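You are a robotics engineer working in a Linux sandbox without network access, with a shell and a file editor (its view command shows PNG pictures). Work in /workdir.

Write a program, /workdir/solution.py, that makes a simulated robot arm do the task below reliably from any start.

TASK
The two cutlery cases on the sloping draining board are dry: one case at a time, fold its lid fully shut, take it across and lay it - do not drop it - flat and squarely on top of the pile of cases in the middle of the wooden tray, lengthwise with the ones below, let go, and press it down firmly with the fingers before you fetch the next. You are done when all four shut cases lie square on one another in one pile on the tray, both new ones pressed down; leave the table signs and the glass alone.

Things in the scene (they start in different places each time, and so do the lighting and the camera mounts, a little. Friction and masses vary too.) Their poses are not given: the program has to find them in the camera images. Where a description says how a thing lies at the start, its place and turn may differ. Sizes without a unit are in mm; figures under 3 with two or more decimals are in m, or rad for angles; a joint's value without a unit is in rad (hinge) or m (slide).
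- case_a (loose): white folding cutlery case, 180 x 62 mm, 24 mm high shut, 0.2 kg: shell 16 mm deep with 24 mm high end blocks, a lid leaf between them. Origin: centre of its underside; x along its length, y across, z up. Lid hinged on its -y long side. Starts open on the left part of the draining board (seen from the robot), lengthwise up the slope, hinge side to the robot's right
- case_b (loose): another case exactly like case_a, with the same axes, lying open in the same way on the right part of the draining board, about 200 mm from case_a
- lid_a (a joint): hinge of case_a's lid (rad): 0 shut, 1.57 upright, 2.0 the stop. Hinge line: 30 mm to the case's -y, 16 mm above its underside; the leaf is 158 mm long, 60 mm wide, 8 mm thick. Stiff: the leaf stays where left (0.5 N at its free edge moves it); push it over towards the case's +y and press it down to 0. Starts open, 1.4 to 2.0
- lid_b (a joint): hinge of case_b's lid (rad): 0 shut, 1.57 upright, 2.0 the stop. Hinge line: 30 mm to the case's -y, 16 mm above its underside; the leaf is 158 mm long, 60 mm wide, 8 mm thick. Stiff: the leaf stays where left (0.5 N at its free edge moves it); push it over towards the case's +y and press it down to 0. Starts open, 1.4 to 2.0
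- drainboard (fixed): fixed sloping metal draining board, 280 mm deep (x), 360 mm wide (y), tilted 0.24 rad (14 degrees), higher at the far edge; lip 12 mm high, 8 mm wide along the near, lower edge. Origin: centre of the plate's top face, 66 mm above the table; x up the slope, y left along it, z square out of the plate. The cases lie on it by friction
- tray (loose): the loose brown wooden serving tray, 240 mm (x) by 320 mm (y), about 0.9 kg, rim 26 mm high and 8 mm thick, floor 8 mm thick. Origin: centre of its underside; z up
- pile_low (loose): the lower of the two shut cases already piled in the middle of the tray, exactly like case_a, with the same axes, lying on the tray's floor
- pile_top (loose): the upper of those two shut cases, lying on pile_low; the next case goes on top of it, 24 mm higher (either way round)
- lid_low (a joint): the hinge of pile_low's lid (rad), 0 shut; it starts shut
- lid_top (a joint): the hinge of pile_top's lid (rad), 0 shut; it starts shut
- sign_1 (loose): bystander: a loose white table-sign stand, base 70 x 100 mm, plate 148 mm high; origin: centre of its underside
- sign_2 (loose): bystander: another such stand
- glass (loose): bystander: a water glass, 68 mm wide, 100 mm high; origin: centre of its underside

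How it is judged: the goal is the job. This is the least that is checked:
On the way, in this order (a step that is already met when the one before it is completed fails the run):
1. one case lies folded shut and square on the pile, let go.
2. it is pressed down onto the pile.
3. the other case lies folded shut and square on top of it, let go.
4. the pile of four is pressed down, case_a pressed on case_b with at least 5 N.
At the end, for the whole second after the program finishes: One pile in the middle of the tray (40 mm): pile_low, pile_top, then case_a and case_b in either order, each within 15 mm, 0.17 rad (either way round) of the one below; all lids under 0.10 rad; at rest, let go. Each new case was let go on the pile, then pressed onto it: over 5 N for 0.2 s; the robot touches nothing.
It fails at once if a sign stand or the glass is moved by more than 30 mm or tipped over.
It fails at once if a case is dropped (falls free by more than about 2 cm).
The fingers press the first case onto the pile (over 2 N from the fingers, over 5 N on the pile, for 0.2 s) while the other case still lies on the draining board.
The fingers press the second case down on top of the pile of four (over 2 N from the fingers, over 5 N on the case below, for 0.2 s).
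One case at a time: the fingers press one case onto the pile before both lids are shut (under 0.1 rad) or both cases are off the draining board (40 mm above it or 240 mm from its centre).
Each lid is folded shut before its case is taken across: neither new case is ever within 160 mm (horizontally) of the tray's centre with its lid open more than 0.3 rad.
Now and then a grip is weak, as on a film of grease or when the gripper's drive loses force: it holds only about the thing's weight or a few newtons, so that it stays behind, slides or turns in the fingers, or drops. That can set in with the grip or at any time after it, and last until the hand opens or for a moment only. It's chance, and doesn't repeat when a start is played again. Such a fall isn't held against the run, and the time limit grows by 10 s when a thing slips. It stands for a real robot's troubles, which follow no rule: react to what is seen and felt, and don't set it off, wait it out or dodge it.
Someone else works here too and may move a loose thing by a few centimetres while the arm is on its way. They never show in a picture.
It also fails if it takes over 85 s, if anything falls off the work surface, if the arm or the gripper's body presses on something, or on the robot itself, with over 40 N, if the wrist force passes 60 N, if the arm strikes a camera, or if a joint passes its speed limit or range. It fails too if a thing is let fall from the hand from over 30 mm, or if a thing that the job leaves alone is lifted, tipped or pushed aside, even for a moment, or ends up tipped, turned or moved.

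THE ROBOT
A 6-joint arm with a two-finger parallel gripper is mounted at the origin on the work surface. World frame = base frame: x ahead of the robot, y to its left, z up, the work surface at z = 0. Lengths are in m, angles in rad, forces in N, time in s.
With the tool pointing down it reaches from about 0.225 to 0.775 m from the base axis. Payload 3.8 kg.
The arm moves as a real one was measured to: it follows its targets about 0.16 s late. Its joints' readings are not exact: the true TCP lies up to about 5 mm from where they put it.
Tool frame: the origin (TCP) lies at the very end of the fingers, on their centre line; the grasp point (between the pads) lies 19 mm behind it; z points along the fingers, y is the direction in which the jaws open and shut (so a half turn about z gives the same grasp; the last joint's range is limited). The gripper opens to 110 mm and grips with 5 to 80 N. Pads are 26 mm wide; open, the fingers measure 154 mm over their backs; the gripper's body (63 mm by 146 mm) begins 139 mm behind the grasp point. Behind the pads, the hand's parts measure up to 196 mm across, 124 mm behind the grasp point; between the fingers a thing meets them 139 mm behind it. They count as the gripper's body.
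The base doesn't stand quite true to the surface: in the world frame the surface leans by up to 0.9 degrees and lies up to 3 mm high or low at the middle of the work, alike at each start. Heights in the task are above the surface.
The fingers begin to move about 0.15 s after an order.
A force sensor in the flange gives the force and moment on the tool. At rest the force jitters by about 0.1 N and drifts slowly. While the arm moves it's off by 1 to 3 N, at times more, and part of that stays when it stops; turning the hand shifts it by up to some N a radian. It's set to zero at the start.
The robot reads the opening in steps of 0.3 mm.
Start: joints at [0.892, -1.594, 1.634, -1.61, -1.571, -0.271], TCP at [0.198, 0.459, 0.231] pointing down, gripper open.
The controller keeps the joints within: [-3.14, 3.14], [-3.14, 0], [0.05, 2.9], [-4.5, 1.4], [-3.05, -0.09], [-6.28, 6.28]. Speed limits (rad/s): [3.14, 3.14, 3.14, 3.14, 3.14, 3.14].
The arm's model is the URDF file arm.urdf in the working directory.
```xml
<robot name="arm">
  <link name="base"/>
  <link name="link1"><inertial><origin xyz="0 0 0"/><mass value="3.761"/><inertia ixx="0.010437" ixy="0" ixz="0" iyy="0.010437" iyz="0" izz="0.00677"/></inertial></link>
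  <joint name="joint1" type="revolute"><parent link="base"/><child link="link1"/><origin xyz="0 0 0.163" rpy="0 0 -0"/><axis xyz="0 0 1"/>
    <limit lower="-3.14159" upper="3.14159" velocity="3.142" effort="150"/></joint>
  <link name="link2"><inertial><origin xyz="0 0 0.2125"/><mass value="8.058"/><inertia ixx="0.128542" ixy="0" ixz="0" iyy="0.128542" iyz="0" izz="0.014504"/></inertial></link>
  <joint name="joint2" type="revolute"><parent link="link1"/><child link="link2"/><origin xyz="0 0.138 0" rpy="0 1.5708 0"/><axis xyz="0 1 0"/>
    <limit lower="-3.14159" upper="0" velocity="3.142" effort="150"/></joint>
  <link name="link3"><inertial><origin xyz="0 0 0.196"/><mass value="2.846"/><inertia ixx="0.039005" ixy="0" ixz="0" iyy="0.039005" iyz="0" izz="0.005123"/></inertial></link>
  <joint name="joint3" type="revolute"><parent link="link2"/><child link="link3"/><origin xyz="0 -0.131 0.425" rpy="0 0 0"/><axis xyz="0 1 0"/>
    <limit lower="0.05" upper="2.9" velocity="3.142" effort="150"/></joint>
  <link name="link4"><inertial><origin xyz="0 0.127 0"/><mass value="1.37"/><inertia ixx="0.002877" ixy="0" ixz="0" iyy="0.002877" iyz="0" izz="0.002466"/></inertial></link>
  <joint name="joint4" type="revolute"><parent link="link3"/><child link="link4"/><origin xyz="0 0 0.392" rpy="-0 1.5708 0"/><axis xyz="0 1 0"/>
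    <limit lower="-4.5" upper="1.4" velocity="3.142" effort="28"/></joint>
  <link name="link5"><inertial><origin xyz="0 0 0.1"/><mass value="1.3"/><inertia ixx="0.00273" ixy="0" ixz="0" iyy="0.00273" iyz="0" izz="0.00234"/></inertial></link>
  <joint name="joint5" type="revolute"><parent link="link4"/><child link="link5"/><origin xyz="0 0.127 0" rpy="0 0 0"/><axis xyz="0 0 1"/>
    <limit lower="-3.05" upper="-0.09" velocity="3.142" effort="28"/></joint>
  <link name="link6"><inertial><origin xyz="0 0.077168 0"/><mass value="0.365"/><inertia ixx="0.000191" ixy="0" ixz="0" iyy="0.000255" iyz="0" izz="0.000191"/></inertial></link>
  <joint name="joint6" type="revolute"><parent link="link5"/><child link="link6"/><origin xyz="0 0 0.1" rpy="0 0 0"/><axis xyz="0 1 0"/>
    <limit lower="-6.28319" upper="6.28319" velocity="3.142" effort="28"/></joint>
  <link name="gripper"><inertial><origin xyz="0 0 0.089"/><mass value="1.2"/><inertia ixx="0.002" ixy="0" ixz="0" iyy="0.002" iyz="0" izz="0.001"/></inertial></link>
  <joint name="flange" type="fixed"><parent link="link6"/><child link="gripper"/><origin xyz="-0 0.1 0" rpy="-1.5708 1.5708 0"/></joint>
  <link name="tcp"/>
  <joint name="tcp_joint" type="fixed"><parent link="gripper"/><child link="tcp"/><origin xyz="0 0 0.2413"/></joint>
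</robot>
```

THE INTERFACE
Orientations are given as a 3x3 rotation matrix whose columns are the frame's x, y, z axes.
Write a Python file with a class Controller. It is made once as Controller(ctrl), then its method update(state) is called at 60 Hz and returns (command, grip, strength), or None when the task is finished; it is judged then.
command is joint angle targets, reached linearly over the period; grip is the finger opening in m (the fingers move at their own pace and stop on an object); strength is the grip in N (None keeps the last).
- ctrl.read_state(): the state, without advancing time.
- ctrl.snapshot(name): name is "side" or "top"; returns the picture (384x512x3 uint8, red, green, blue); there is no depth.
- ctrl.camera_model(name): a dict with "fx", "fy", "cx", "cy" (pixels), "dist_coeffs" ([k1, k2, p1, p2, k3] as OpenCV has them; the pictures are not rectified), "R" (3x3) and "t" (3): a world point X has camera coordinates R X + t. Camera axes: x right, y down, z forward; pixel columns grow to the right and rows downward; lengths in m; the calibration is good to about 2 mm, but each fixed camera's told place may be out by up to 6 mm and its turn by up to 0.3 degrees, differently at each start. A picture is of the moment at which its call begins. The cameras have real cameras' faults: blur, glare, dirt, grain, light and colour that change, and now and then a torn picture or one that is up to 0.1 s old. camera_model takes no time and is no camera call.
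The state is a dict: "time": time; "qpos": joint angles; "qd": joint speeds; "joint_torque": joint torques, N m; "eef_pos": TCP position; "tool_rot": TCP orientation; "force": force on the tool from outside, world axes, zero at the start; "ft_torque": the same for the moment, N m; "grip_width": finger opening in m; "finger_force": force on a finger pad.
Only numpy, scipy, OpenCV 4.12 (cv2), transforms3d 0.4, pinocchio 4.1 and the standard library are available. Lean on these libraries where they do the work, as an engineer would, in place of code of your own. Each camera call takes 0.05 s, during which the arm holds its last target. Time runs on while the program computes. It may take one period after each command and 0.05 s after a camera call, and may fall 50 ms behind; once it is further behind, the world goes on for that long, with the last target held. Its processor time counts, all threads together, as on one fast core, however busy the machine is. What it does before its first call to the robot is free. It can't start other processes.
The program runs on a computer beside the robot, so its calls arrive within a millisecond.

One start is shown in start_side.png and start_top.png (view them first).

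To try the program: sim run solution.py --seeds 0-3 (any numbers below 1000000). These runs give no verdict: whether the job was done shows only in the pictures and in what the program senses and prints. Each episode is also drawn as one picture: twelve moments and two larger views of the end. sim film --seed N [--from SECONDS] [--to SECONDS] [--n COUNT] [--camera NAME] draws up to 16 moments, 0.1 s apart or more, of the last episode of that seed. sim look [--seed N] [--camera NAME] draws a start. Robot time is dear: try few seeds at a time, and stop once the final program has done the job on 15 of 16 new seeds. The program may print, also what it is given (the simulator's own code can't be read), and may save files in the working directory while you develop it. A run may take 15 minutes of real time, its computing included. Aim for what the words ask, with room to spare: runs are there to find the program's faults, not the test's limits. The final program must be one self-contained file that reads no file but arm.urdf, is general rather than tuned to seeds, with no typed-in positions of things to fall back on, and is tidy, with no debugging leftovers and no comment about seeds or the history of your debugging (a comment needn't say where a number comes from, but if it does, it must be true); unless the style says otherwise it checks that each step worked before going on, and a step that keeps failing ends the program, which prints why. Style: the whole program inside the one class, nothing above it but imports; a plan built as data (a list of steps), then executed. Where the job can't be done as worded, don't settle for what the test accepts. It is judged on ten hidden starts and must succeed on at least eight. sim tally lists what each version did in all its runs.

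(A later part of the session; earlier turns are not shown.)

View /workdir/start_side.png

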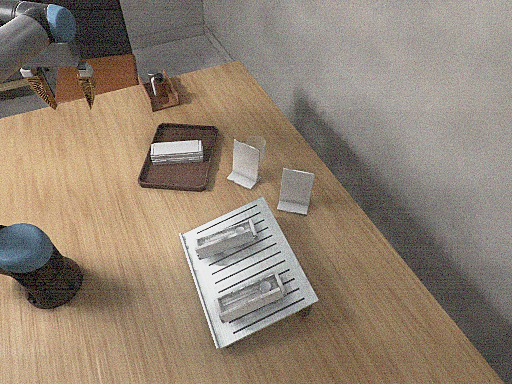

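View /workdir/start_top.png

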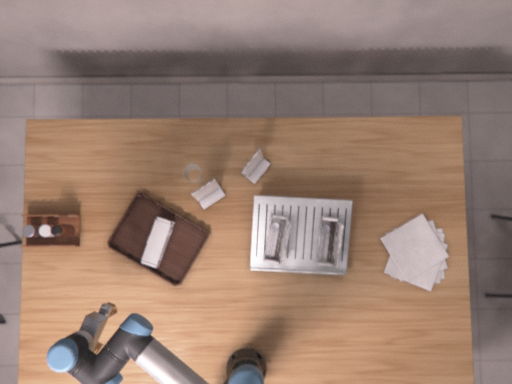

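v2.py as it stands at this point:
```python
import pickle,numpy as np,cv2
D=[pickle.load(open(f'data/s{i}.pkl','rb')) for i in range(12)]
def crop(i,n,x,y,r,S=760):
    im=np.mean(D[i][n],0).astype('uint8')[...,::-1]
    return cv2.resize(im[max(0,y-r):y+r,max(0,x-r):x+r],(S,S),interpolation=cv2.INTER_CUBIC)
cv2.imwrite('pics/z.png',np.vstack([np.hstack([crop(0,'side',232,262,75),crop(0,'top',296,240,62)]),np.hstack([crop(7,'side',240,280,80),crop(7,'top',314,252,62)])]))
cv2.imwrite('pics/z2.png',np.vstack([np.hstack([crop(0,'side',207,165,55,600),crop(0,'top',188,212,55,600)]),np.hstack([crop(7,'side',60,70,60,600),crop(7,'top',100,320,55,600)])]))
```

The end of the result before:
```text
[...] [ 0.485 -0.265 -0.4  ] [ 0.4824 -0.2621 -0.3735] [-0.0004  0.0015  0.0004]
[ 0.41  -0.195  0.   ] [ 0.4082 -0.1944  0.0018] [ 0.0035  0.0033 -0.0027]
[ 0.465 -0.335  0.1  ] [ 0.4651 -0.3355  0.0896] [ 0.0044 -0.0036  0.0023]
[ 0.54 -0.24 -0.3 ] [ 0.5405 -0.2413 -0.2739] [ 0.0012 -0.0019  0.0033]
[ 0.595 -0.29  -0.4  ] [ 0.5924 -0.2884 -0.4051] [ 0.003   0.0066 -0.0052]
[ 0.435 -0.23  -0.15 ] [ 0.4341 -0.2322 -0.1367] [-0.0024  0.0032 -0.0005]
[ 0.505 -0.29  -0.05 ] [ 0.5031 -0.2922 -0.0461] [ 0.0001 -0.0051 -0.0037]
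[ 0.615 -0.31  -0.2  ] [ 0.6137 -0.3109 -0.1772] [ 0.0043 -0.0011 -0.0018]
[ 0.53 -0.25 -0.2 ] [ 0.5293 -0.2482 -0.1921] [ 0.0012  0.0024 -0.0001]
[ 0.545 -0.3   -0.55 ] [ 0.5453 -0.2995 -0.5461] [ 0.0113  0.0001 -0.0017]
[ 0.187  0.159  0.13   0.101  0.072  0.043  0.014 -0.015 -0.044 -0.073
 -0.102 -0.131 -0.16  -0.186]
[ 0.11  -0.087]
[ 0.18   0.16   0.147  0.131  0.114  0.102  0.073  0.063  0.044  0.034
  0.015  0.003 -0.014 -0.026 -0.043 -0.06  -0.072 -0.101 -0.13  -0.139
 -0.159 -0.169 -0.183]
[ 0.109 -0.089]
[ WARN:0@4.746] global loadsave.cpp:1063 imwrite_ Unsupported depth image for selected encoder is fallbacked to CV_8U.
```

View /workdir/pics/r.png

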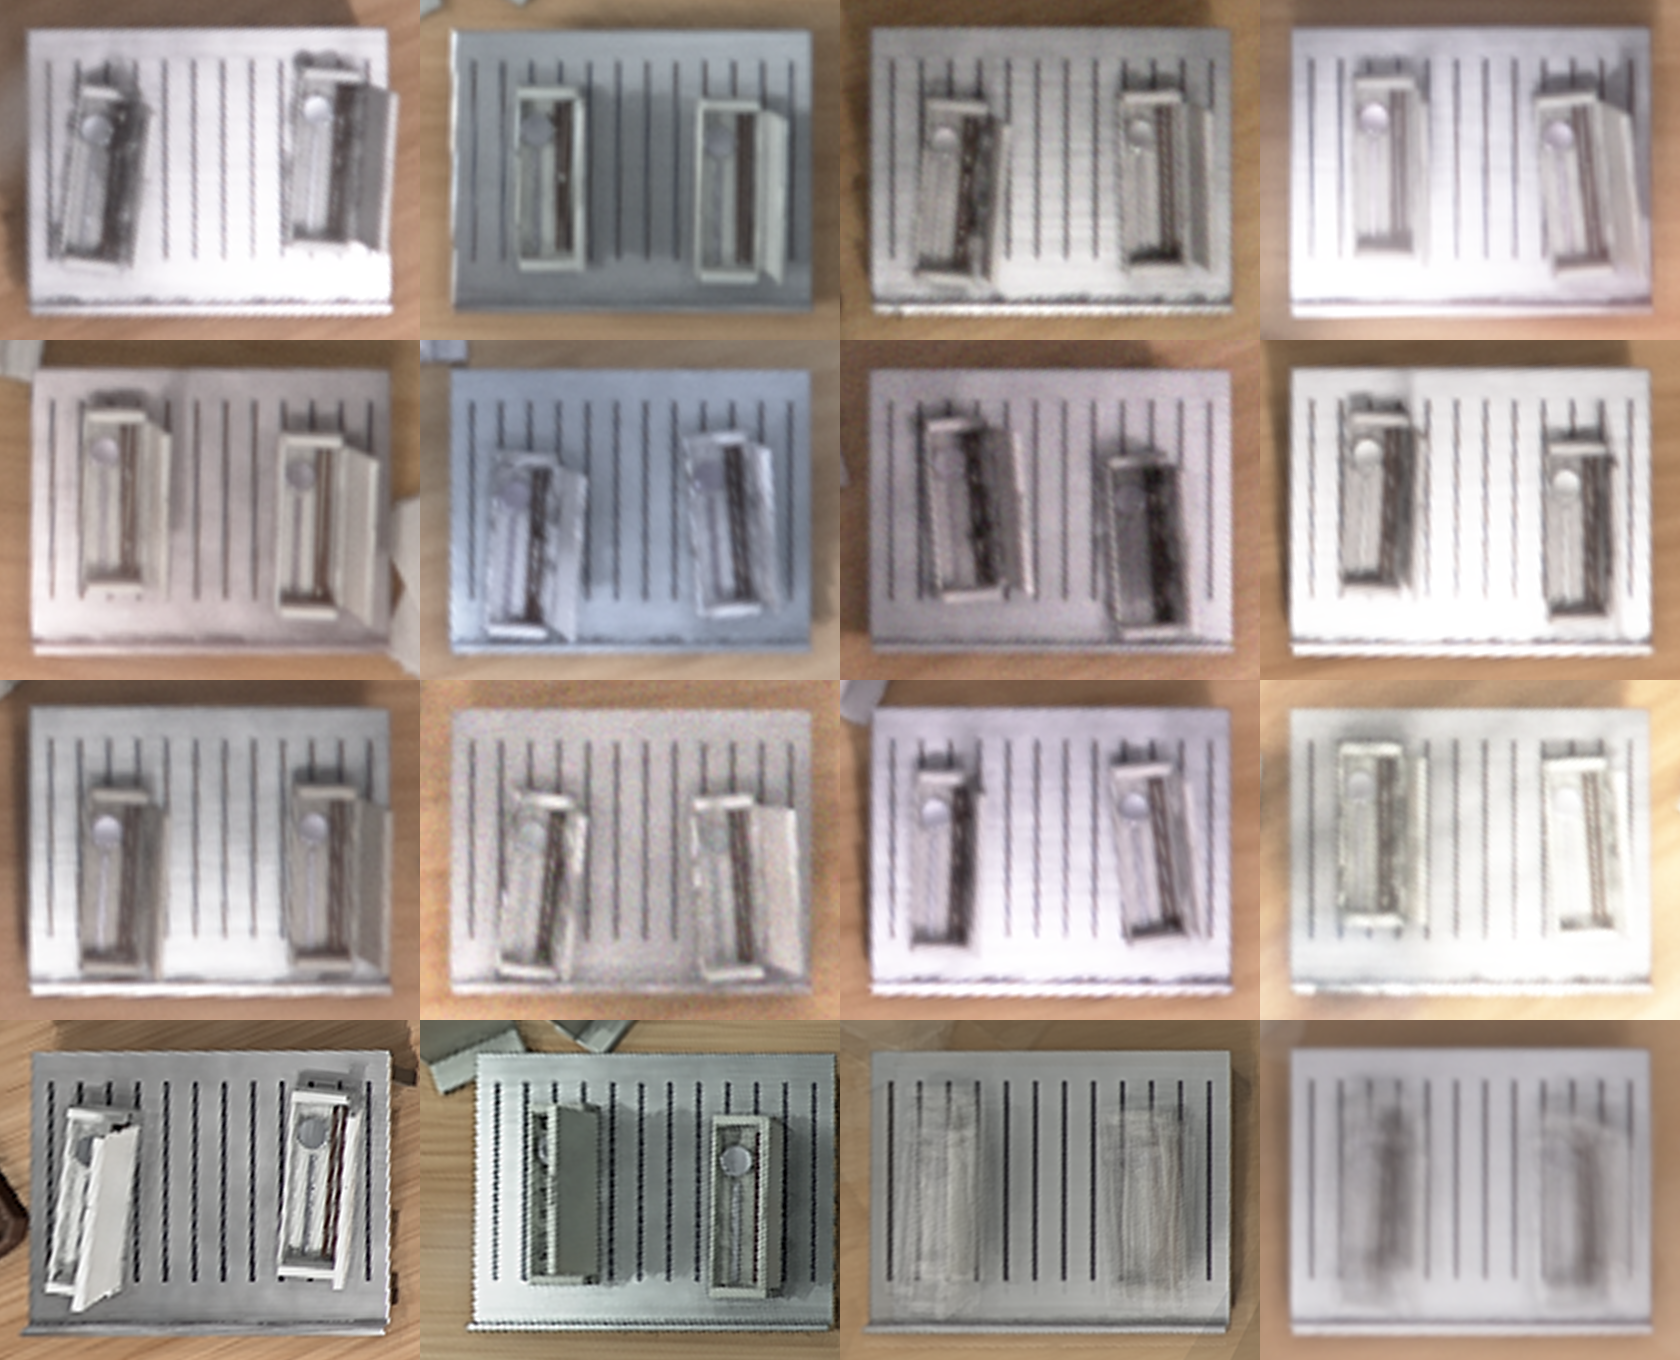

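```bash
cd /workdir; mkdir -p src; cat > src/0head.py <<'E'
from itertools import product
from types import SimpleNamespace

import cv2
import numpy as np
import pinocchio as pin
from scipy.interpolate import PchipInterpolator
from scipy.optimize import least_squares
from scipy.spatial.transform import Rotation


class Controller:
    """Shuts two cutlery cases, lays them on the pile on the tray and presses them down.

    Poses are 4x4 matrices; units are m, rad, N and s. Things are found by fitting
    edge models to both cameras; heights are found by touch. The plan is a list of
    steps, each a generator that yields once per control period.
    """

    class StepFailed(Exception):
        """A step's check failed; `resume` names the step to go back to."""

        def __init__(self, why, resume=None):
            super().__init__(why)
            self.resume = resume

    PERIOD = 1 / 60
    CAMERAS = ("top", "side")

    HALF_LENGTH, HALF_WIDTH, HEIGHT = 0.090, 0.031, 0.024
    HINGE = np.array([0.0, -0.030, 0.016])
    BOARD_HEIGHT, BOARD_TILT = 0.066, 0.24
    TRAY_FLOOR = 0.008

E
cat > src/4vision.py <<'E'
    # ------------------------------------------------------------------ geometry

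    @staticmethod
    def pose(x=0.0, y=0.0, z=0.0, yaw=0.0, pitch=0.0, roll=0.0):
        """A pose, or a stack of poses if any argument is an array."""
        values = np.stack(np.broadcast_arrays(x, y, z, yaw, pitch, roll), -1)
        pose = np.zeros(values.shape[:-1] + (4, 4))
        pose[..., :3, :3] = Rotation.from_euler("ZYX", values[..., 3:]).as_matrix()
        pose[..., :3, 3] = values[..., :3]
        pose[..., 3, 3] = 1
        return pose

    @staticmethod
    def apply(pose, points):
        return np.asarray(points) @ pose[:3, :3].T + pose[:3, 3]

    @staticmethod
    def yaw_of(pose):
        return np.arctan2(pose[1, 0], pose[0, 0])

    def nearer_way_round(self, pose, reference):
        """`pose` or its half turn about z, whichever is nearer to `reference`."""
        return pose if pose[:3, 0] @ reference[:3, 0] >= 0 else pose @ self.pose(yaw=np.pi)

    # ------------------------------------------------------------------- cameras

    def load_camera(self, name):
        told = self.ctrl.camera_model(name)
        lens = np.array([[told["fx"], 0, told["cx"]], [0, told["fy"], told["cy"]], [0, 0, 1]])
        from_world = np.eye(4)
        from_world[:3, :3], from_world[:3, 3] = told["R"], told["t"]
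        return SimpleNamespace(lens=lens, distortion=np.array(told["dist_coeffs"], float),
                               from_world=from_world)

    def project(self, camera, points):
        rays = self.apply(camera.from_world, points) @ camera.lens.T
        return rays[..., :2] / rays[..., 2:]

    def sample(self, camera, image, points):
        """The image's values at a 2-D array of world points."""
        return cv2.remap(image, np.float32(self.project(camera, points)), None, cv2.INTER_LINEAR)

    def paint_hull(self, mask, camera, points):
        hull = cv2.convexHull(np.int32(np.round(self.project(camera, points))))
        cv2.fillConvexPoly(mask, hull, 0)

    def arm_hulls(self):
        """Point sets whose convex hulls cover the arm and the hand."""
        pin.framesForwardKinematics(self.arm, self.arm_data, np.array(self.state["qpos"]))
        ball = np.array([p for p in product((-1, 0, 1), repeat=3) if any(p)], float)
        ball /= np.linalg.norm(ball, axis=1, keepdims=True)
        capsules = [  # joint, the two ends in its frame, radius
            (1, (0, 0, -0.16), (0, 0, 0.03), 0.08), (2, (0, 0, 0), (0, 0, 0.425), 0.072),
            (3, (0, 0.13, 0), (0, 0, 0), 0.072), (3, (0, 0, 0), (0, 0, 0.392), 0.055),
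            (4, (0, -0.02, 0), (0, 0.127, 0), 0.052), (5, (0, 0, -0.03), (0, 0, 0.1), 0.052),
            (6, (0, -0.03, 0), (0, 0.11, 0), 0.052)]
        hulls = [self.apply(self.arm_data.oMi[joint].homogeneous,
                            np.vstack([start + radius * ball, end + radius * ball]))
                 for joint, start, end, radius in capsules]
        tool = self.arm_data.oMf[self.tcp].homogeneous
        body = [*product((-0.036, 0.036), (-0.078, 0.078), (-0.235, -0.155))]
        hulls.append(self.apply(tool, body))
        gap = self.state["grip_width"] / 2
        finger = np.array([*product((-0.017, 0.017), (gap - 0.003, gap + 0.010), (0.003,)),
                           *product((-0.021, 0.021), (gap - 0.003, gap + 0.047), (-0.155,))])
        return hulls + [self.apply(tool, finger * (1, side, 1)) for side in (-1, 1)]

    def look(self, frames=3, hidden=()):
        """Take a view from each camera, leaving out the arm and the `hidden` hulls."""
        shots = [[self.ctrl.snapshot(name) for name in self.CAMERAS] for _ in range(frames)]
        hulls = self.arm_hulls() + list(hidden)
        views = []
        for camera, pictures in zip(self.cameras, zip(*shots)):
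            stack = np.float32(pictures)
            trimmed_mean = (stack.sum(0) - stack.max(0) - stack.min(0)) / (frames - 2)
            rgb = np.log(cv2.undistort(trimmed_mean, camera.lens, camera.distortion) + 12)
            clear = np.ones(rgb.shape[:2], np.float32)
            for hull in hulls:
                self.paint_hull(clear, camera, hull)
            views.append(SimpleNamespace(camera=camera, rgb=rgb, clear=clear))
            self.prepare(views[-1])
        return views

    def prepare(self, view):
        """Add maps of gradient, visibility and 'no case here' at a coarse and a fine scale."""
        warmth = cv2.GaussianBlur(view.rgb[..., 0] - view.rgb[..., 2], (0, 0), 0.8)
        table = self.sample(view.camera, warmth, self.table_grid(0.0)[10:130:3, 40:-40:3])
        neutral, wood = np.percentile(table, (5, 60))
        view.wooden = np.float32(np.clip((warmth - neutral) / (wood - neutral) * 2.5 - 0.75, 0, 1))
        grey = view.rgb @ np.float32([0.2, 0.35, 0.45])
        vacant = view.wooden
        if self.board is not None:
            grooves = self.bare_grooves(view, grey)
            rest = 1 - cv2.dilate(grooves, np.ones((3, 3)))
            filled = (cv2.GaussianBlur(grey * rest, (0, 0), 1.5)
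                      / (cv2.GaussianBlur(rest, (0, 0), 1.5) + 1e-6))
            grey = np.where(rest > 0, grey, filled)
            vacant = np.maximum(vacant, 1 - rest)
        view.maps = []
        for blur in (1.5, 0.7):
            smooth = cv2.GaussianBlur(grey, (0, 0), blur)
            slopes = [cv2.Sobel(smooth, -1, dx, 1 - dx, scale=(blur + 0.5) / 8) for dx in (1, 0)]
            layers = slopes + [np.ones_like(grey), cv2.GaussianBlur(vacant, (0, 0), blur)]
            view.maps.append(cv2.merge([layer * view.clear for layer in layers]))

    def bare_grooves(self, view, grey):
        """A mask of those stretches of the board's dark grooves that nothing covers."""
        along, across = np.meshgrid(np.linspace(-0.09, 0.11, 134), (np.arange(12) - 5.5) * 0.029)
        points = self.apply(self.board, np.dstack([along, across, 0 * along]))
        left, middle, right = (self.sample(view.camera, grey, points + side * self.board[:3, 1])
                               for side in (0.007, 0, -0.007))
        depth = cv2.blur(np.minimum(left, right) - middle, (7, 1))
        clear = self.sample(view.camera, view.clear, points) > 0.5
        mask = np.zeros_like(grey)
        if clear.any():
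            bare = clear & (depth > 0.45 * np.percentile(depth[clear], 80))
            columns, rows = np.int32(np.round(self.project(view.camera, points[bare]))).T
            mask[rows.clip(0, mask.shape[0] - 1), columns.clip(0, mask.shape[1] - 1)] = 1
        return mask

    @staticmethod
    def table_grid(height):
        """Points 5 mm apart over the arm's reach."""
        x, y = np.meshgrid(np.arange(0.05, 0.9, 0.005), np.arange(-0.7, 0.7, 0.005), indexing="ij")
        return np.dstack([x, y, np.full_like(x, height)])

    # --------------------------------------------------------------- edge models

    @staticmethod
    def line(start, end, faces=((0, 0, 1), (0, 0, 1)), brighter=(0, 0, 0), edge=1.0, solid=0.0,
             outline=False, on_lid=False):
        """A model line, cut into short pieces.

        It shows when one of its two `faces` looks at the camera (exactly one, if it only
        counts as an `outline`). `edge` weighs contrast across it, towards `brighter` if
        that is known; `solid` weighs that it must lie on white plastic.
        """
        length = np.linalg.norm(np.subtract(end, start))
        cuts = np.linspace(start, end, int(np.ceil(length / 0.046)) + 1)
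        return [dict(start=a, end=b, faces=faces, brighter=brighter, edge=edge, solid=solid,
                     outline=outline, on_lid=on_lid) for a, b in zip(cuts, cuts[1:])]

    def box_lines(self, low, high, options):
        """A box's edges; options(sum of the two face normals) gives line() options or None."""
        lines = []
        centre, half = np.add(low, high) / 2, np.subtract(high, low) / 2
        for axis, first, second in product(range(3), (-1, 1), (-1, 1)):
            along, one, other = np.roll(np.eye(3), -axis, 0) * [[1], [first], [second]]
            chosen = options(one + other)
            if chosen is not None:
                middle = centre + half * (one + other)
                lines += self.line(middle - half * along, middle + half * along, (one, other),
                                   **chosen)
        return lines

    def build_models(self):
        length, width, height = self.HALF_LENGTH, self.HALF_WIDTH, self.HEIGHT
        low, high = (-length, -width, 0), (length, width, height)

        board = self.box_lines((-0.14, -0.18, 0), (0.14, 0.18, 0), lambda n: (
            dict(brighter=-n * (1, 1, 0)) if n[2] > 0 and n[0] >= 0 else None))
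        board += self.line((-0.14, -0.18, 0.012), (-0.14, 0.18, 0.012), brighter=(1, 0, 0))
        for y, side in product((-0.0145, 0.0145, 0.0435), (-1, 1)):
            flank = y + 0.004 * side
            board += self.line((-0.09, flank, 0), (0.11, flank, 0), brighter=(0, side, 0))

        tray = self.box_lines((-0.12, -0.16, 0), (0.12, 0.16, 0.026), lambda n: (
            dict(brighter=n, outline=True) if n[2] else None))

        def cover(z=height, **options):
            return [piece for y in (-0.022, -0.008, 0.008, 0.022) for piece in
                    self.line((-0.08, y, z), (0.08, y, z), edge=0, solid=1, **options)]

        shut = cover() + self.box_lines(low, high, lambda n: dict(edge=1 if n[2] > 0 else 0.5))
        for x in (-0.08, 0.08):
            shut += self.line((x, -width, height), (x, width, height), edge=0, solid=1)

        piled = cover() + self.box_lines(low, high, lambda n: (
            dict(brighter=-n * (1, 1, 0)) if n[2] > 0 else
            dict(brighter=-n, outline=True) if n[2] == 0 else None))

        opened = self.box_lines((-0.079, -0.03, 0.016), (0.079, 0.03, height), lambda n: (
            dict(on_lid=True) if n[1] >= 0 else None))
        opened += cover(on_lid=True) + cover(0.016, faces=((0, 0, -1),) * 2, on_lid=True)
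        opened += self.line((-0.08, width, 0.016), (0.08, width, 0.016))
        opened += self.line((-length, -width, 0), (length, -width, 0), ((0, -1, 0),) * 2, edge=0.5)
        for side in (-1, 1):
            outer, inner = side * length, side * 0.08
            opened += self.line((outer, -width, height), (outer, width, height))
            opened += self.line((inner, -width, height), (inner, width, height),
                                brighter=(side, 0, 0), edge=1.5)
            chopsticks = -0.013 + 0.007 * side
            opened += self.line((-0.07, chopsticks, 0.008), (0.07, chopsticks, 0.008),
                                brighter=(0, side, 0))
        for y in (0.004, 0.02):
            opened += self.line((-0.085, y, 0.016), (0.085, y, 0.016), edge=0, solid=1)

        models = dict(board=board, tray=tray, shut=shut, piled=piled, open=opened)
        return {name: SimpleNamespace(**{key: np.float32([piece[key] for piece in pieces])
                                         for key in pieces[0]})
                for name, pieces in models.items()}

    # ------------------------------------------------------------------- fitting

    def score(self, model, poses, lids, view, scale):
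        """How well the model matches the view at each of the poses and lid angles."""
        total = self.score_part(model, model.on_lid == 0, poses, view, scale,
                                lids if model.on_lid.any() else None)
        if model.on_lid.any():
            leaves = poses @ self.pose(*self.HINGE, roll=lids) @ self.pose(*-self.HINGE)
            total += self.score_part(model, model.on_lid > 0, leaves, view, scale)
        return total

    def score_part(self, model, part, poses, view, scale, lids=None):
        """Rows: the match of one rigid part at each pose, and the most it could be."""
        start, end = model.start[part], model.end[part]
        middle = (start + end) / 2
        to_camera = np.float32(view.camera.from_world @ poses)[:, :3]
        eyes = -np.einsum("nij,ni->nj", to_camera[..., :3], to_camera[..., 3])
        to_image = np.float32(view.camera.lens) @ to_camera

        def pixels(points):
            rays = to_image[..., :3] @ points.T + to_image[..., 3:]
            return rays[:, 0] / rays[:, 2], rays[:, 1] / rays[:, 2]

        def beyond(normals):
            return eyes @ normals.T - (middle * normals).sum(1)

        one, other = (beyond(model.faces[part, k]) > 0 for k in (0, 1))
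        shows = np.where(model.outline[part] > 0, one ^ other, one | other)
        if lids is not None:
            shows &= ~self.behind_lid(middle, eyes, lids)

        (u0, v0), (u1, v1) = pixels(start), pixels(end)
        du, dv = u1 - u0, v1 - v0
        shares = (0.17, 0.5, 0.83) if scale == 0 else (0.1, 0.3, 0.5, 0.7, 0.9)
        means = sum(cv2.remap(view.maps[scale], u0 + share * du, v0 + share * dv, cv2.INTER_LINEAR)
                    for share in shares) / len(shares)
        slope_u, slope_v, clear, vacant = np.moveaxis(means, -1, 0)
        span = np.sqrt(du * du + dv * dv) + 1e-6
        contrast = (slope_v * du - slope_u * dv) / span
        sign = -np.sign(beyond(np.cross(end - start, model.brighter[part])))
        contrast = np.where(sign == 0, np.abs(contrast), sign * contrast)
        weight = shows * model.edge[part] * np.minimum(span / 8, 1)
        match = weight * (contrast / (np.abs(contrast) + 0.06) - 0.2 * clear)
        match -= shows * model.solid[part] * vacant
        return np.array([match.sum(1), (weight * clear).sum(1)])

    def behind_lid(self, points, eyes, lids):
        """For each eye and lid angle, which points of the case the leaf hides."""
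        points, eyes = points - self.HINGE, (eyes - self.HINGE)[:, None]
        cos, sin = np.cos(lids)[:, None], np.sin(lids)[:, None]
        off_point, off_eye = (p[..., 2] * cos - p[..., 1] * sin - 0.004 for p in (points, eyes))
        up_point, up_eye = (p[..., 1] * cos + p[..., 2] * sin for p in (points, eyes))
        share = off_point / (off_point - off_eye + 1e-9)
        up = up_point + share * (up_eye - up_point)
        along = points[..., 0] + share * (eyes[..., 0] - points[..., 0])
        return (share > 0) & (up > 0) & (up < 0.062) & (np.abs(along) < 0.079)

    def fit(self, name, views, guess, reach, lid=(0.0, 0.0), tries=2500):
        """The best pose of a model within `reach` of a guess, by annealed random search.

        `reach` maps pose() arguments to half ranges in the guess's frame; `lid` is the
        range of lid angles. `quality` is the match per visible model piece.
        """
        half = np.array([reach.get(key, 0.0) for key in ("x", "y", "z", "yaw", "pitch", "roll")]
                        + [(lid[1] - lid[0]) / 2])
        step = np.minimum([0.005, 0.005, 0.005, 0.05, 0.08, 0.12, 0.15], half / 2)
        trials = self.random.uniform(-half, half, (tries, 7))
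        for scale, keep, brood in ((0, 80, 10), (0, 50, 10), (1, 30, 12), (1, 15, 16), (1, 8, 24),
                                   (1, 5, 30), (1, 3, 40), (1, 1, 1)):
            poses, lids = guess @ self.pose(*trials.T[:6]), trials[:, 6] + np.mean(lid)
            match, most = sum(self.score(self.models[name], poses, lids, view, scale)
                              for view in views)
            best = np.argsort(-match)[:keep]
            noise = self.random.normal(0, 1, (brood, keep, 7)) * step
            noise[0] = 0
            trials = np.clip(trials[best] + noise, -half, half).reshape(-1, 7)
            step = step * 0.62
        top = best[0]
        return SimpleNamespace(pose=poses[top], lid=lids[top], match=match[top], seen=most[top],
                               quality=match[top] / max(most[top], 1.0))

    def find_rectangle(self, evidence, height, template, yaws):
        """The level pose at which template(|x|, |y|) best matches a table_grid map."""
        evidence = np.float32(cv2.blur(evidence, (3, 3))[::2, ::2])
        x, y = np.mgrid[-26:27, -26:27] * 0.01
        results = []
        for yaw in yaws:
            cos, sin = np.cos(yaw), np.sin(yaw)
            kernel = np.float32(template(np.abs(x * cos + y * sin), np.abs(y * cos - x * sin)))
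            response = cv2.filter2D(evidence, -1, kernel, borderType=cv2.BORDER_CONSTANT)
            _, value, _, (column, row) = cv2.minMaxLoc(response)
            results.append((value, 2 * row, 2 * column, yaw))
        _, row, column, yaw = max(results)
        return self.pose(*self.table_grid(height)[row, column], yaw)

    def find_board(self, top):
        def template(x, y):
            outside = np.maximum(x - 0.136, y - 0.18)
            return 2.0 * (outside < 0) - (outside < 0.025)

        metal = 1 - self.sample(top.camera, top.wooden, self.table_grid(self.BOARD_HEIGHT))
        level = self.find_rectangle(metal, self.BOARD_HEIGHT, template, np.arange(-1, 1, 0.08))
        return level @ self.pose(pitch=-self.BOARD_TILT)

    def find_tray(self, top):
        def template(x, y):
            outside = np.maximum(x - 0.12, y - 0.16)
            pile = (x < self.HALF_LENGTH) & (y < self.HALF_WIDTH)
            return 2.5 * (outside < 0) - 1.5 * (outside < 0.025) - 2.5 * pile

        red = self.sample(top.camera, top.rgb, self.table_grid(0.026))[..., 0]
        dark = np.clip(np.median(red) - red, -0.3, 0.8)
        dark *= self.sample(top.camera, top.clear, self.table_grid(0.026))
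        return self.find_rectangle(dark, 0.0, template, np.arange(0, np.pi, 0.1))

    def reconcile_cameras(self, sightings):
        """Nudge the cameras, within their tolerances, until they agree on the things.

        `sightings` holds, for each thing, its pose as each camera alone sees it.
        """
        corners = [*product((-0.12, 0.12), (-0.16, 0.16), (0.0,))]
        seen = np.array([[self.apply(pose, corners) for pose in poses] for poses in sightings])
        agreed = seen.mean(1)
        for k, camera in enumerate(self.cameras):
            pixels = self.project(camera, seen[:, k])

            def misfit(nudge):
                error = self.project(camera, self.apply(self.pose(*nudge), agreed)) - pixels
                return np.r_[error.ravel() / 0.3, nudge / 0.006]

            camera.from_world = camera.from_world @ self.pose(*least_squares(misfit, np.zeros(6)).x)
E
cat > off.py <<'E'
import pickle,numpy as np,cv2,time,glob,sys
from itertools import product
np.set_printoptions(precision=4,suppress=True,linewidth=200)
ns={};exec(open('src/0head.py').read()+open('src/4vision.py').read(),ns);C=ns['Controller'];pin=ns['pin']
class Fake:
    def __init__(s,d): s.d=d;s.k={'top':0,'side':0}
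    def camera_model(s,n): return s.d[n+'_cam']
    def snapshot(s,n): s.k[n]+=1;return s.d[n][s.k[n]%len(s.d[n])]
def mk(d):
    c=C();c.ctrl=Fake(d);c.state=d['st'];c.arm=pin.buildModelFromUrdf('arm.urdf');c.arm_data=c.arm.createData();c.tcp=c.arm.getFrameId('tcp')
    c.cameras=[c.load_camera(n) for n in c.CAMERAS];c.models=c.build_models();c.random=np.random.default_rng(0);c.board=None
    return c
def draw(c,v,items,centre,r=.2,S=400):
    u=c.project(v.camera,centre);z=c.apply(v.camera.from_world,centre)[2];k=S/(2*r*v.camera.lens[0,0]/z)
    M=np.array([[k,0,S/2-k*u[0]],[0,k,S/2-k*u[1]]])
    im=(np.exp(v.rgb)-12);im[...,1]*=.8+.2*v.clear
    im=cv2.warpAffine(im,M,(S,S),flags=cv2.INTER_CUBIC);im=np.uint8(np.clip(im*240/np.percentile(im,99),0,255))[...,::-1].copy()
    for name,T,lid in items:
        m=c.models[name]
        for a,b,e,l,f in zip(m.start,m.end,m.edge,m.on_lid,m.faces):
            P=T@c.pose(*c.HINGE,roll=lid)@c.pose(*-c.HINGE) if l else T
            eye=np.linalg.inv(v.camera.from_world@P)[:3,3]
            if e==0 or (f@(eye-a)<=0).all(): continue
            p=c.project(v.camera,c.apply(P,[a*.8+b*.2,b*.8+a*.2]))*k+M[:,2]
            cv2.line(im,*[tuple(map(int,x*16)) for x in p],(0,200,0) if l else (0,0,255),1,cv2.LINE_AA,4)
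    return im
def sheet(ims,n,f):
    ims=ims+[ims[0]*0]*(-len(ims)%n)
    cv2.imwrite(f,np.vstack([np.hstack(ims[i:i+n]) for i in range(0,len(ims),n)]))
if __name__=='__main__':
  A=[];B=[]
  for i in range(12):
    c=mk(pickle.load(open(f'data/s{i}.pkl','rb')));cv2.setNumThreads(1);t=time.time()
    V=c.look(5);t1=time.time()
    g={'board':c.find_board(V[0]),'tray':c.find_tray(V[0])};t2=time.time()
    S=[[c.fit(n,[v],g[n],dict(x=.025,y=.025,yaw=.1),tries=600).pose for v in V] for n in g]
    c.reconcile_cameras(S)
    b,tr=[c.fit(n,V,s[0],dict(x=.01,y=.01,yaw=.02),tries=200) for n,s in zip(g,S)]
    c.board=b.pose;[c.prepare(v) for v in V];t3=time.time()
    p=c.fit('piled',V,tr.pose@c.pose(z=.032),dict(x=.04,y=.04,yaw=.3))
    rel=lambda T,P:np.r_[(np.linalg.inv(T)@P)[:2,3]*1000,c.yaw_of(np.linalg.inv(T)@P)].round(2)
    print(i,'q %.2f %.2f %.2f'%(b.quality,tr.quality,p.quality),rel(tr.pose,p.pose),[rel(p.pose,c.fit('piled',[v],p.pose,dict(x=.02,y=.02,yaw=.1)).pose) for v in V],np.diff([t,t1,t2,t3]))
    it=[]
    for y in(.1,-.1):
        t=time.time();F=[c.fit('open',V,b.pose@c.pose(y=y),dict(x=.06,y=.06,yaw=.35),(1.3,2.05),5000) for _ in range(3)]
        print('   ',*['%s l%.2f q%.2f'%(rel(b.pose,f.pose),f.lid,f.quality) for f in F],'%.2f'%((time.time()-t)/3));it.append(('open',F[0].pose,F[0].lid))
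    A+=[draw(c,v,it,b.pose[:3,3]) for v in V];B+=[draw(c,v,[('tray',tr.pose,0),('piled',p.pose,0)],p.pose[:3,3],S=300) for v in V]
  sheet(A[:12],4,'pics/a.png');sheet(A[12:],4,'pics/a2.png');sheet(B,6,'pics/b.png')
E
OMP_NUM_THREADS=1 python3 off.py
```

View /workdir/pics/a.png

View /workdir/pics/b.png

```text
0 q 0.48 0.55 0.61 [-9.69 -0.66 -0.02] [array([ 0.17, -1.11,  0.  ]), array([-0.39,  0.49,  0.01])] [0.1318 0.0971 0.2802]
    [ -5.76 108.83  -0.09] l1.61 q0.44 [ -5.85 108.72  -0.09] l1.61 q0.44 [ -5.79 109.17  -0.09] l1.61 q0.44 0.23
    [  11.63 -116.9    -0.08] l1.85 q0.47 [  11.79 -116.87   -0.08] l1.85 q0.47 [  11.88 -116.94   -0.08] l1.85 q0.47 0.23
1 q 0.45 0.53 0.63 [-3.44 -8.22 -0.05] [array([ 2.74, -2.82,  0.01]), array([-2.12,  2.07, -0.  ])] [0.066  0.0898 0.1893]
    [-3.97 87.04  0.  ] l1.52 q0.42 [-4.25 87.03  0.01] l1.53 q0.42 [-4.62 80.77 -0.  ] l1.52 q0.45 0.19
    [-15.69 -93.35  -0.  ] l1.68 q0.31 [-15.55 -93.24  -0.  ] l1.68 q0.31 [-15.54 -93.25   0.  ] l1.68 q0.31 0.23
2 q 0.52 0.53 0.57 [ 9.01  9.86 -0.08] [array([-2.8 , -1.34, -0.01]), array([0.37, 0.34, 0.  ])] [0.051  0.1039 0.2775]
    [-17.98 101.58  -0.1 ] l1.74 q0.41 [-18.73 101.84  -0.1 ] l1.74 q0.41 [-18.84 101.81  -0.09] l1.74 q0.42 0.23
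    [-10.67 -96.08   0.05] l1.75 q0.43 [-10.37 -96.17   0.05] l1.75 q0.43 [-10.57 -96.29   0.05] l1.74 q0.43 0.23
3 q 0.47 0.56 0.59 [ 6.89 -2.49 -0.11] [array([ 0.42, -1.06,  0.03]), array([-0.25, -0.  , -0.  ])] [0.0526 0.1004 0.2571]
    [ 6.46 87.68 -0.02] l1.40 q0.38 [ 6.31 87.56 -0.02] l1.40 q0.38 [ 6.42 87.74 -0.01] l1.39 q0.38 0.24
    [ -10.3  -100.7     0.11] l1.94 q0.43 [  -9.99 -100.44    0.11] l1.94 q0.43 [ -10.19 -100.44    0.11] l1.95 q0.43 0.23
4 q 0.48 0.57 0.63 [ 9.5  20.57  0.03] [array([-2.22,  1.35,  0.  ]), array([ 2.19, -0.45,  0.  ])] [0.0757 0.1065 0.2704]
    [13.66 98.24  0.  ] l1.30 q0.32 [13.79 98.16  0.01] l1.30 q0.32 [13.77 98.28  0.01] l1.30 q0.32 0.17
    [-10.87 -97.38  -0.03] l1.79 q0.48 [-10.77 -97.42  -0.03] l1.79 q0.48 [-10.44 -97.37  -0.03] l1.79 q0.48 0.14
5 q 0.52 0.62 0.60 [ 1.11  3.94 -0.23] [array([-0.38,  0.88,  0.01]), array([ 0.88, -0.61, -0.01])] [0.0339 0.0732 0.1804]
    [-29.03 109.21  -0.06] l1.33 q0.41 [-29.12 108.9   -0.05] l1.33 q0.41 [-29.05 108.88  -0.06] l1.33 q0.41 0.16
    [ -9.99 -91.08   0.07] l1.58 q0.39 [ -9.69 -91.11   0.07] l1.57 q0.39 [-10.06 -91.28   0.07] l1.57 q0.39 0.16
6 q 0.48 0.57 0.52 [ -9.96 -10.98  -0.05] [array([0.38, 5.34, 0.02]), array([-1.08, -1.61, -0.  ])] [0.058  0.1029 0.2806]
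    [ 2.88 88.01  0.1 ] l1.83 q0.46 [ 2.84 88.01  0.1 ] l1.83 q0.46 [ 2.82 88.03  0.1 ] l1.83 q0.46 0.23
    [-33.63 -94.68   0.06] l1.40 q0.48 [-33.45 -93.43   0.04] l1.42 q0.48 [-33.51 -94.49   0.06] l1.40 q0.48 0.23
7 q 0.51 0.56 0.59 [7.66 9.71 0.16] [array([-0.35,  0.24,  0.01]), array([ 0.28, -0.29, -0.01])] [0.0594 0.0937 0.2542]
    [10.1  97.28 -0.06] l1.63 q0.39 [10.42 95.88 -0.04] l1.49 q0.38 [10.26 95.64 -0.03] l1.48 q0.39 0.15
    [ -19.01 -106.09    0.01] l1.39 q0.40 [ -18.83 -106.28    0.01] l1.38 q0.40 [ -19.01 -106.33    0.02] l1.38 q0.40 0.16
8 q 0.48 0.58 0.63 [-6.22  2.82  0.05] [array([-0.99,  0.41, -0.  ]), array([ 0.17, -0.07,  0.  ])] [0.0357 0.0774 0.1888]
    [-27.38  97.86  -0.04] l1.67 q0.45 [-27.5   97.67  -0.04] l1.67 q0.45 [-27.42  97.99  -0.04] l1.67 q0.45 0.21
    [ -24.34 -111.32   -0.01] l1.76 q0.48 [ -24.25 -111.18   -0.01] l1.76 q0.48 [ -24.22 -111.26   -0.01] l1.76 q0.48 0.21
9 q 0.51 0.58 0.57 [ 6.55 -6.98  0.09] [array([1.59, 1.26, 0.02]), array([-0.17, -3.6 ,  0.05])] [0.0399 0.073  0.1749]
    [-32.79  92.24  -0.09] l1.45 q0.41 [-32.97  91.51  -0.12] l1.45 q0.41 [-32.3   92.85  -0.1 ] l1.47 q0.41 0.21
    [-33.12 -96.42   0.06] l2.00 q0.50 [-33.17 -96.37   0.06] l2.00 q0.50 [-33.14 -96.54   0.06] l1.99 q0.50 0.24
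10 q 0.49 0.54 0.62 [  9.57 -10.91   0.21] [array([-1.14,  1.11,  0.01]), array([ 0.17, -0.46,  0.  ])] [0.0535 0.1038 0.298 ]
    [-10.74 107.3   -0.02] l1.36 q0.41 [-10.65 107.14  -0.02] l1.36 q0.41 [-10.63 107.29  -0.02] l1.35 q0.41 0.19
    [ -2.05 -97.85   0.1 ] l1.53 q0.39 [ -2.08 -97.92   0.1 ] l1.53 q0.39 [ -1.65 -94.85   0.14] l1.30 q0.38 0.24
11 q 0.41 0.51 0.60 [-4.17  2.35 -0.01] [array([ 0.19,  0.67, -0.  ]), array([-0.77, -0.8 , -0.  ])] [0.047  0.1142 0.2898]
    [19.4  98.01  0.01] l1.33 q0.36 [19.47 98.17  0.01] l1.33 q0.36 [19.57 98.08  0.02] l1.33 q0.36 0.22
    [   1.9  -111.11    0.08] l1.47 q0.31 [   1.98 -111.17    0.08] l1.47 q0.31 [   1.99 -111.2     0.07] l1.47 q0.31 0.20
```

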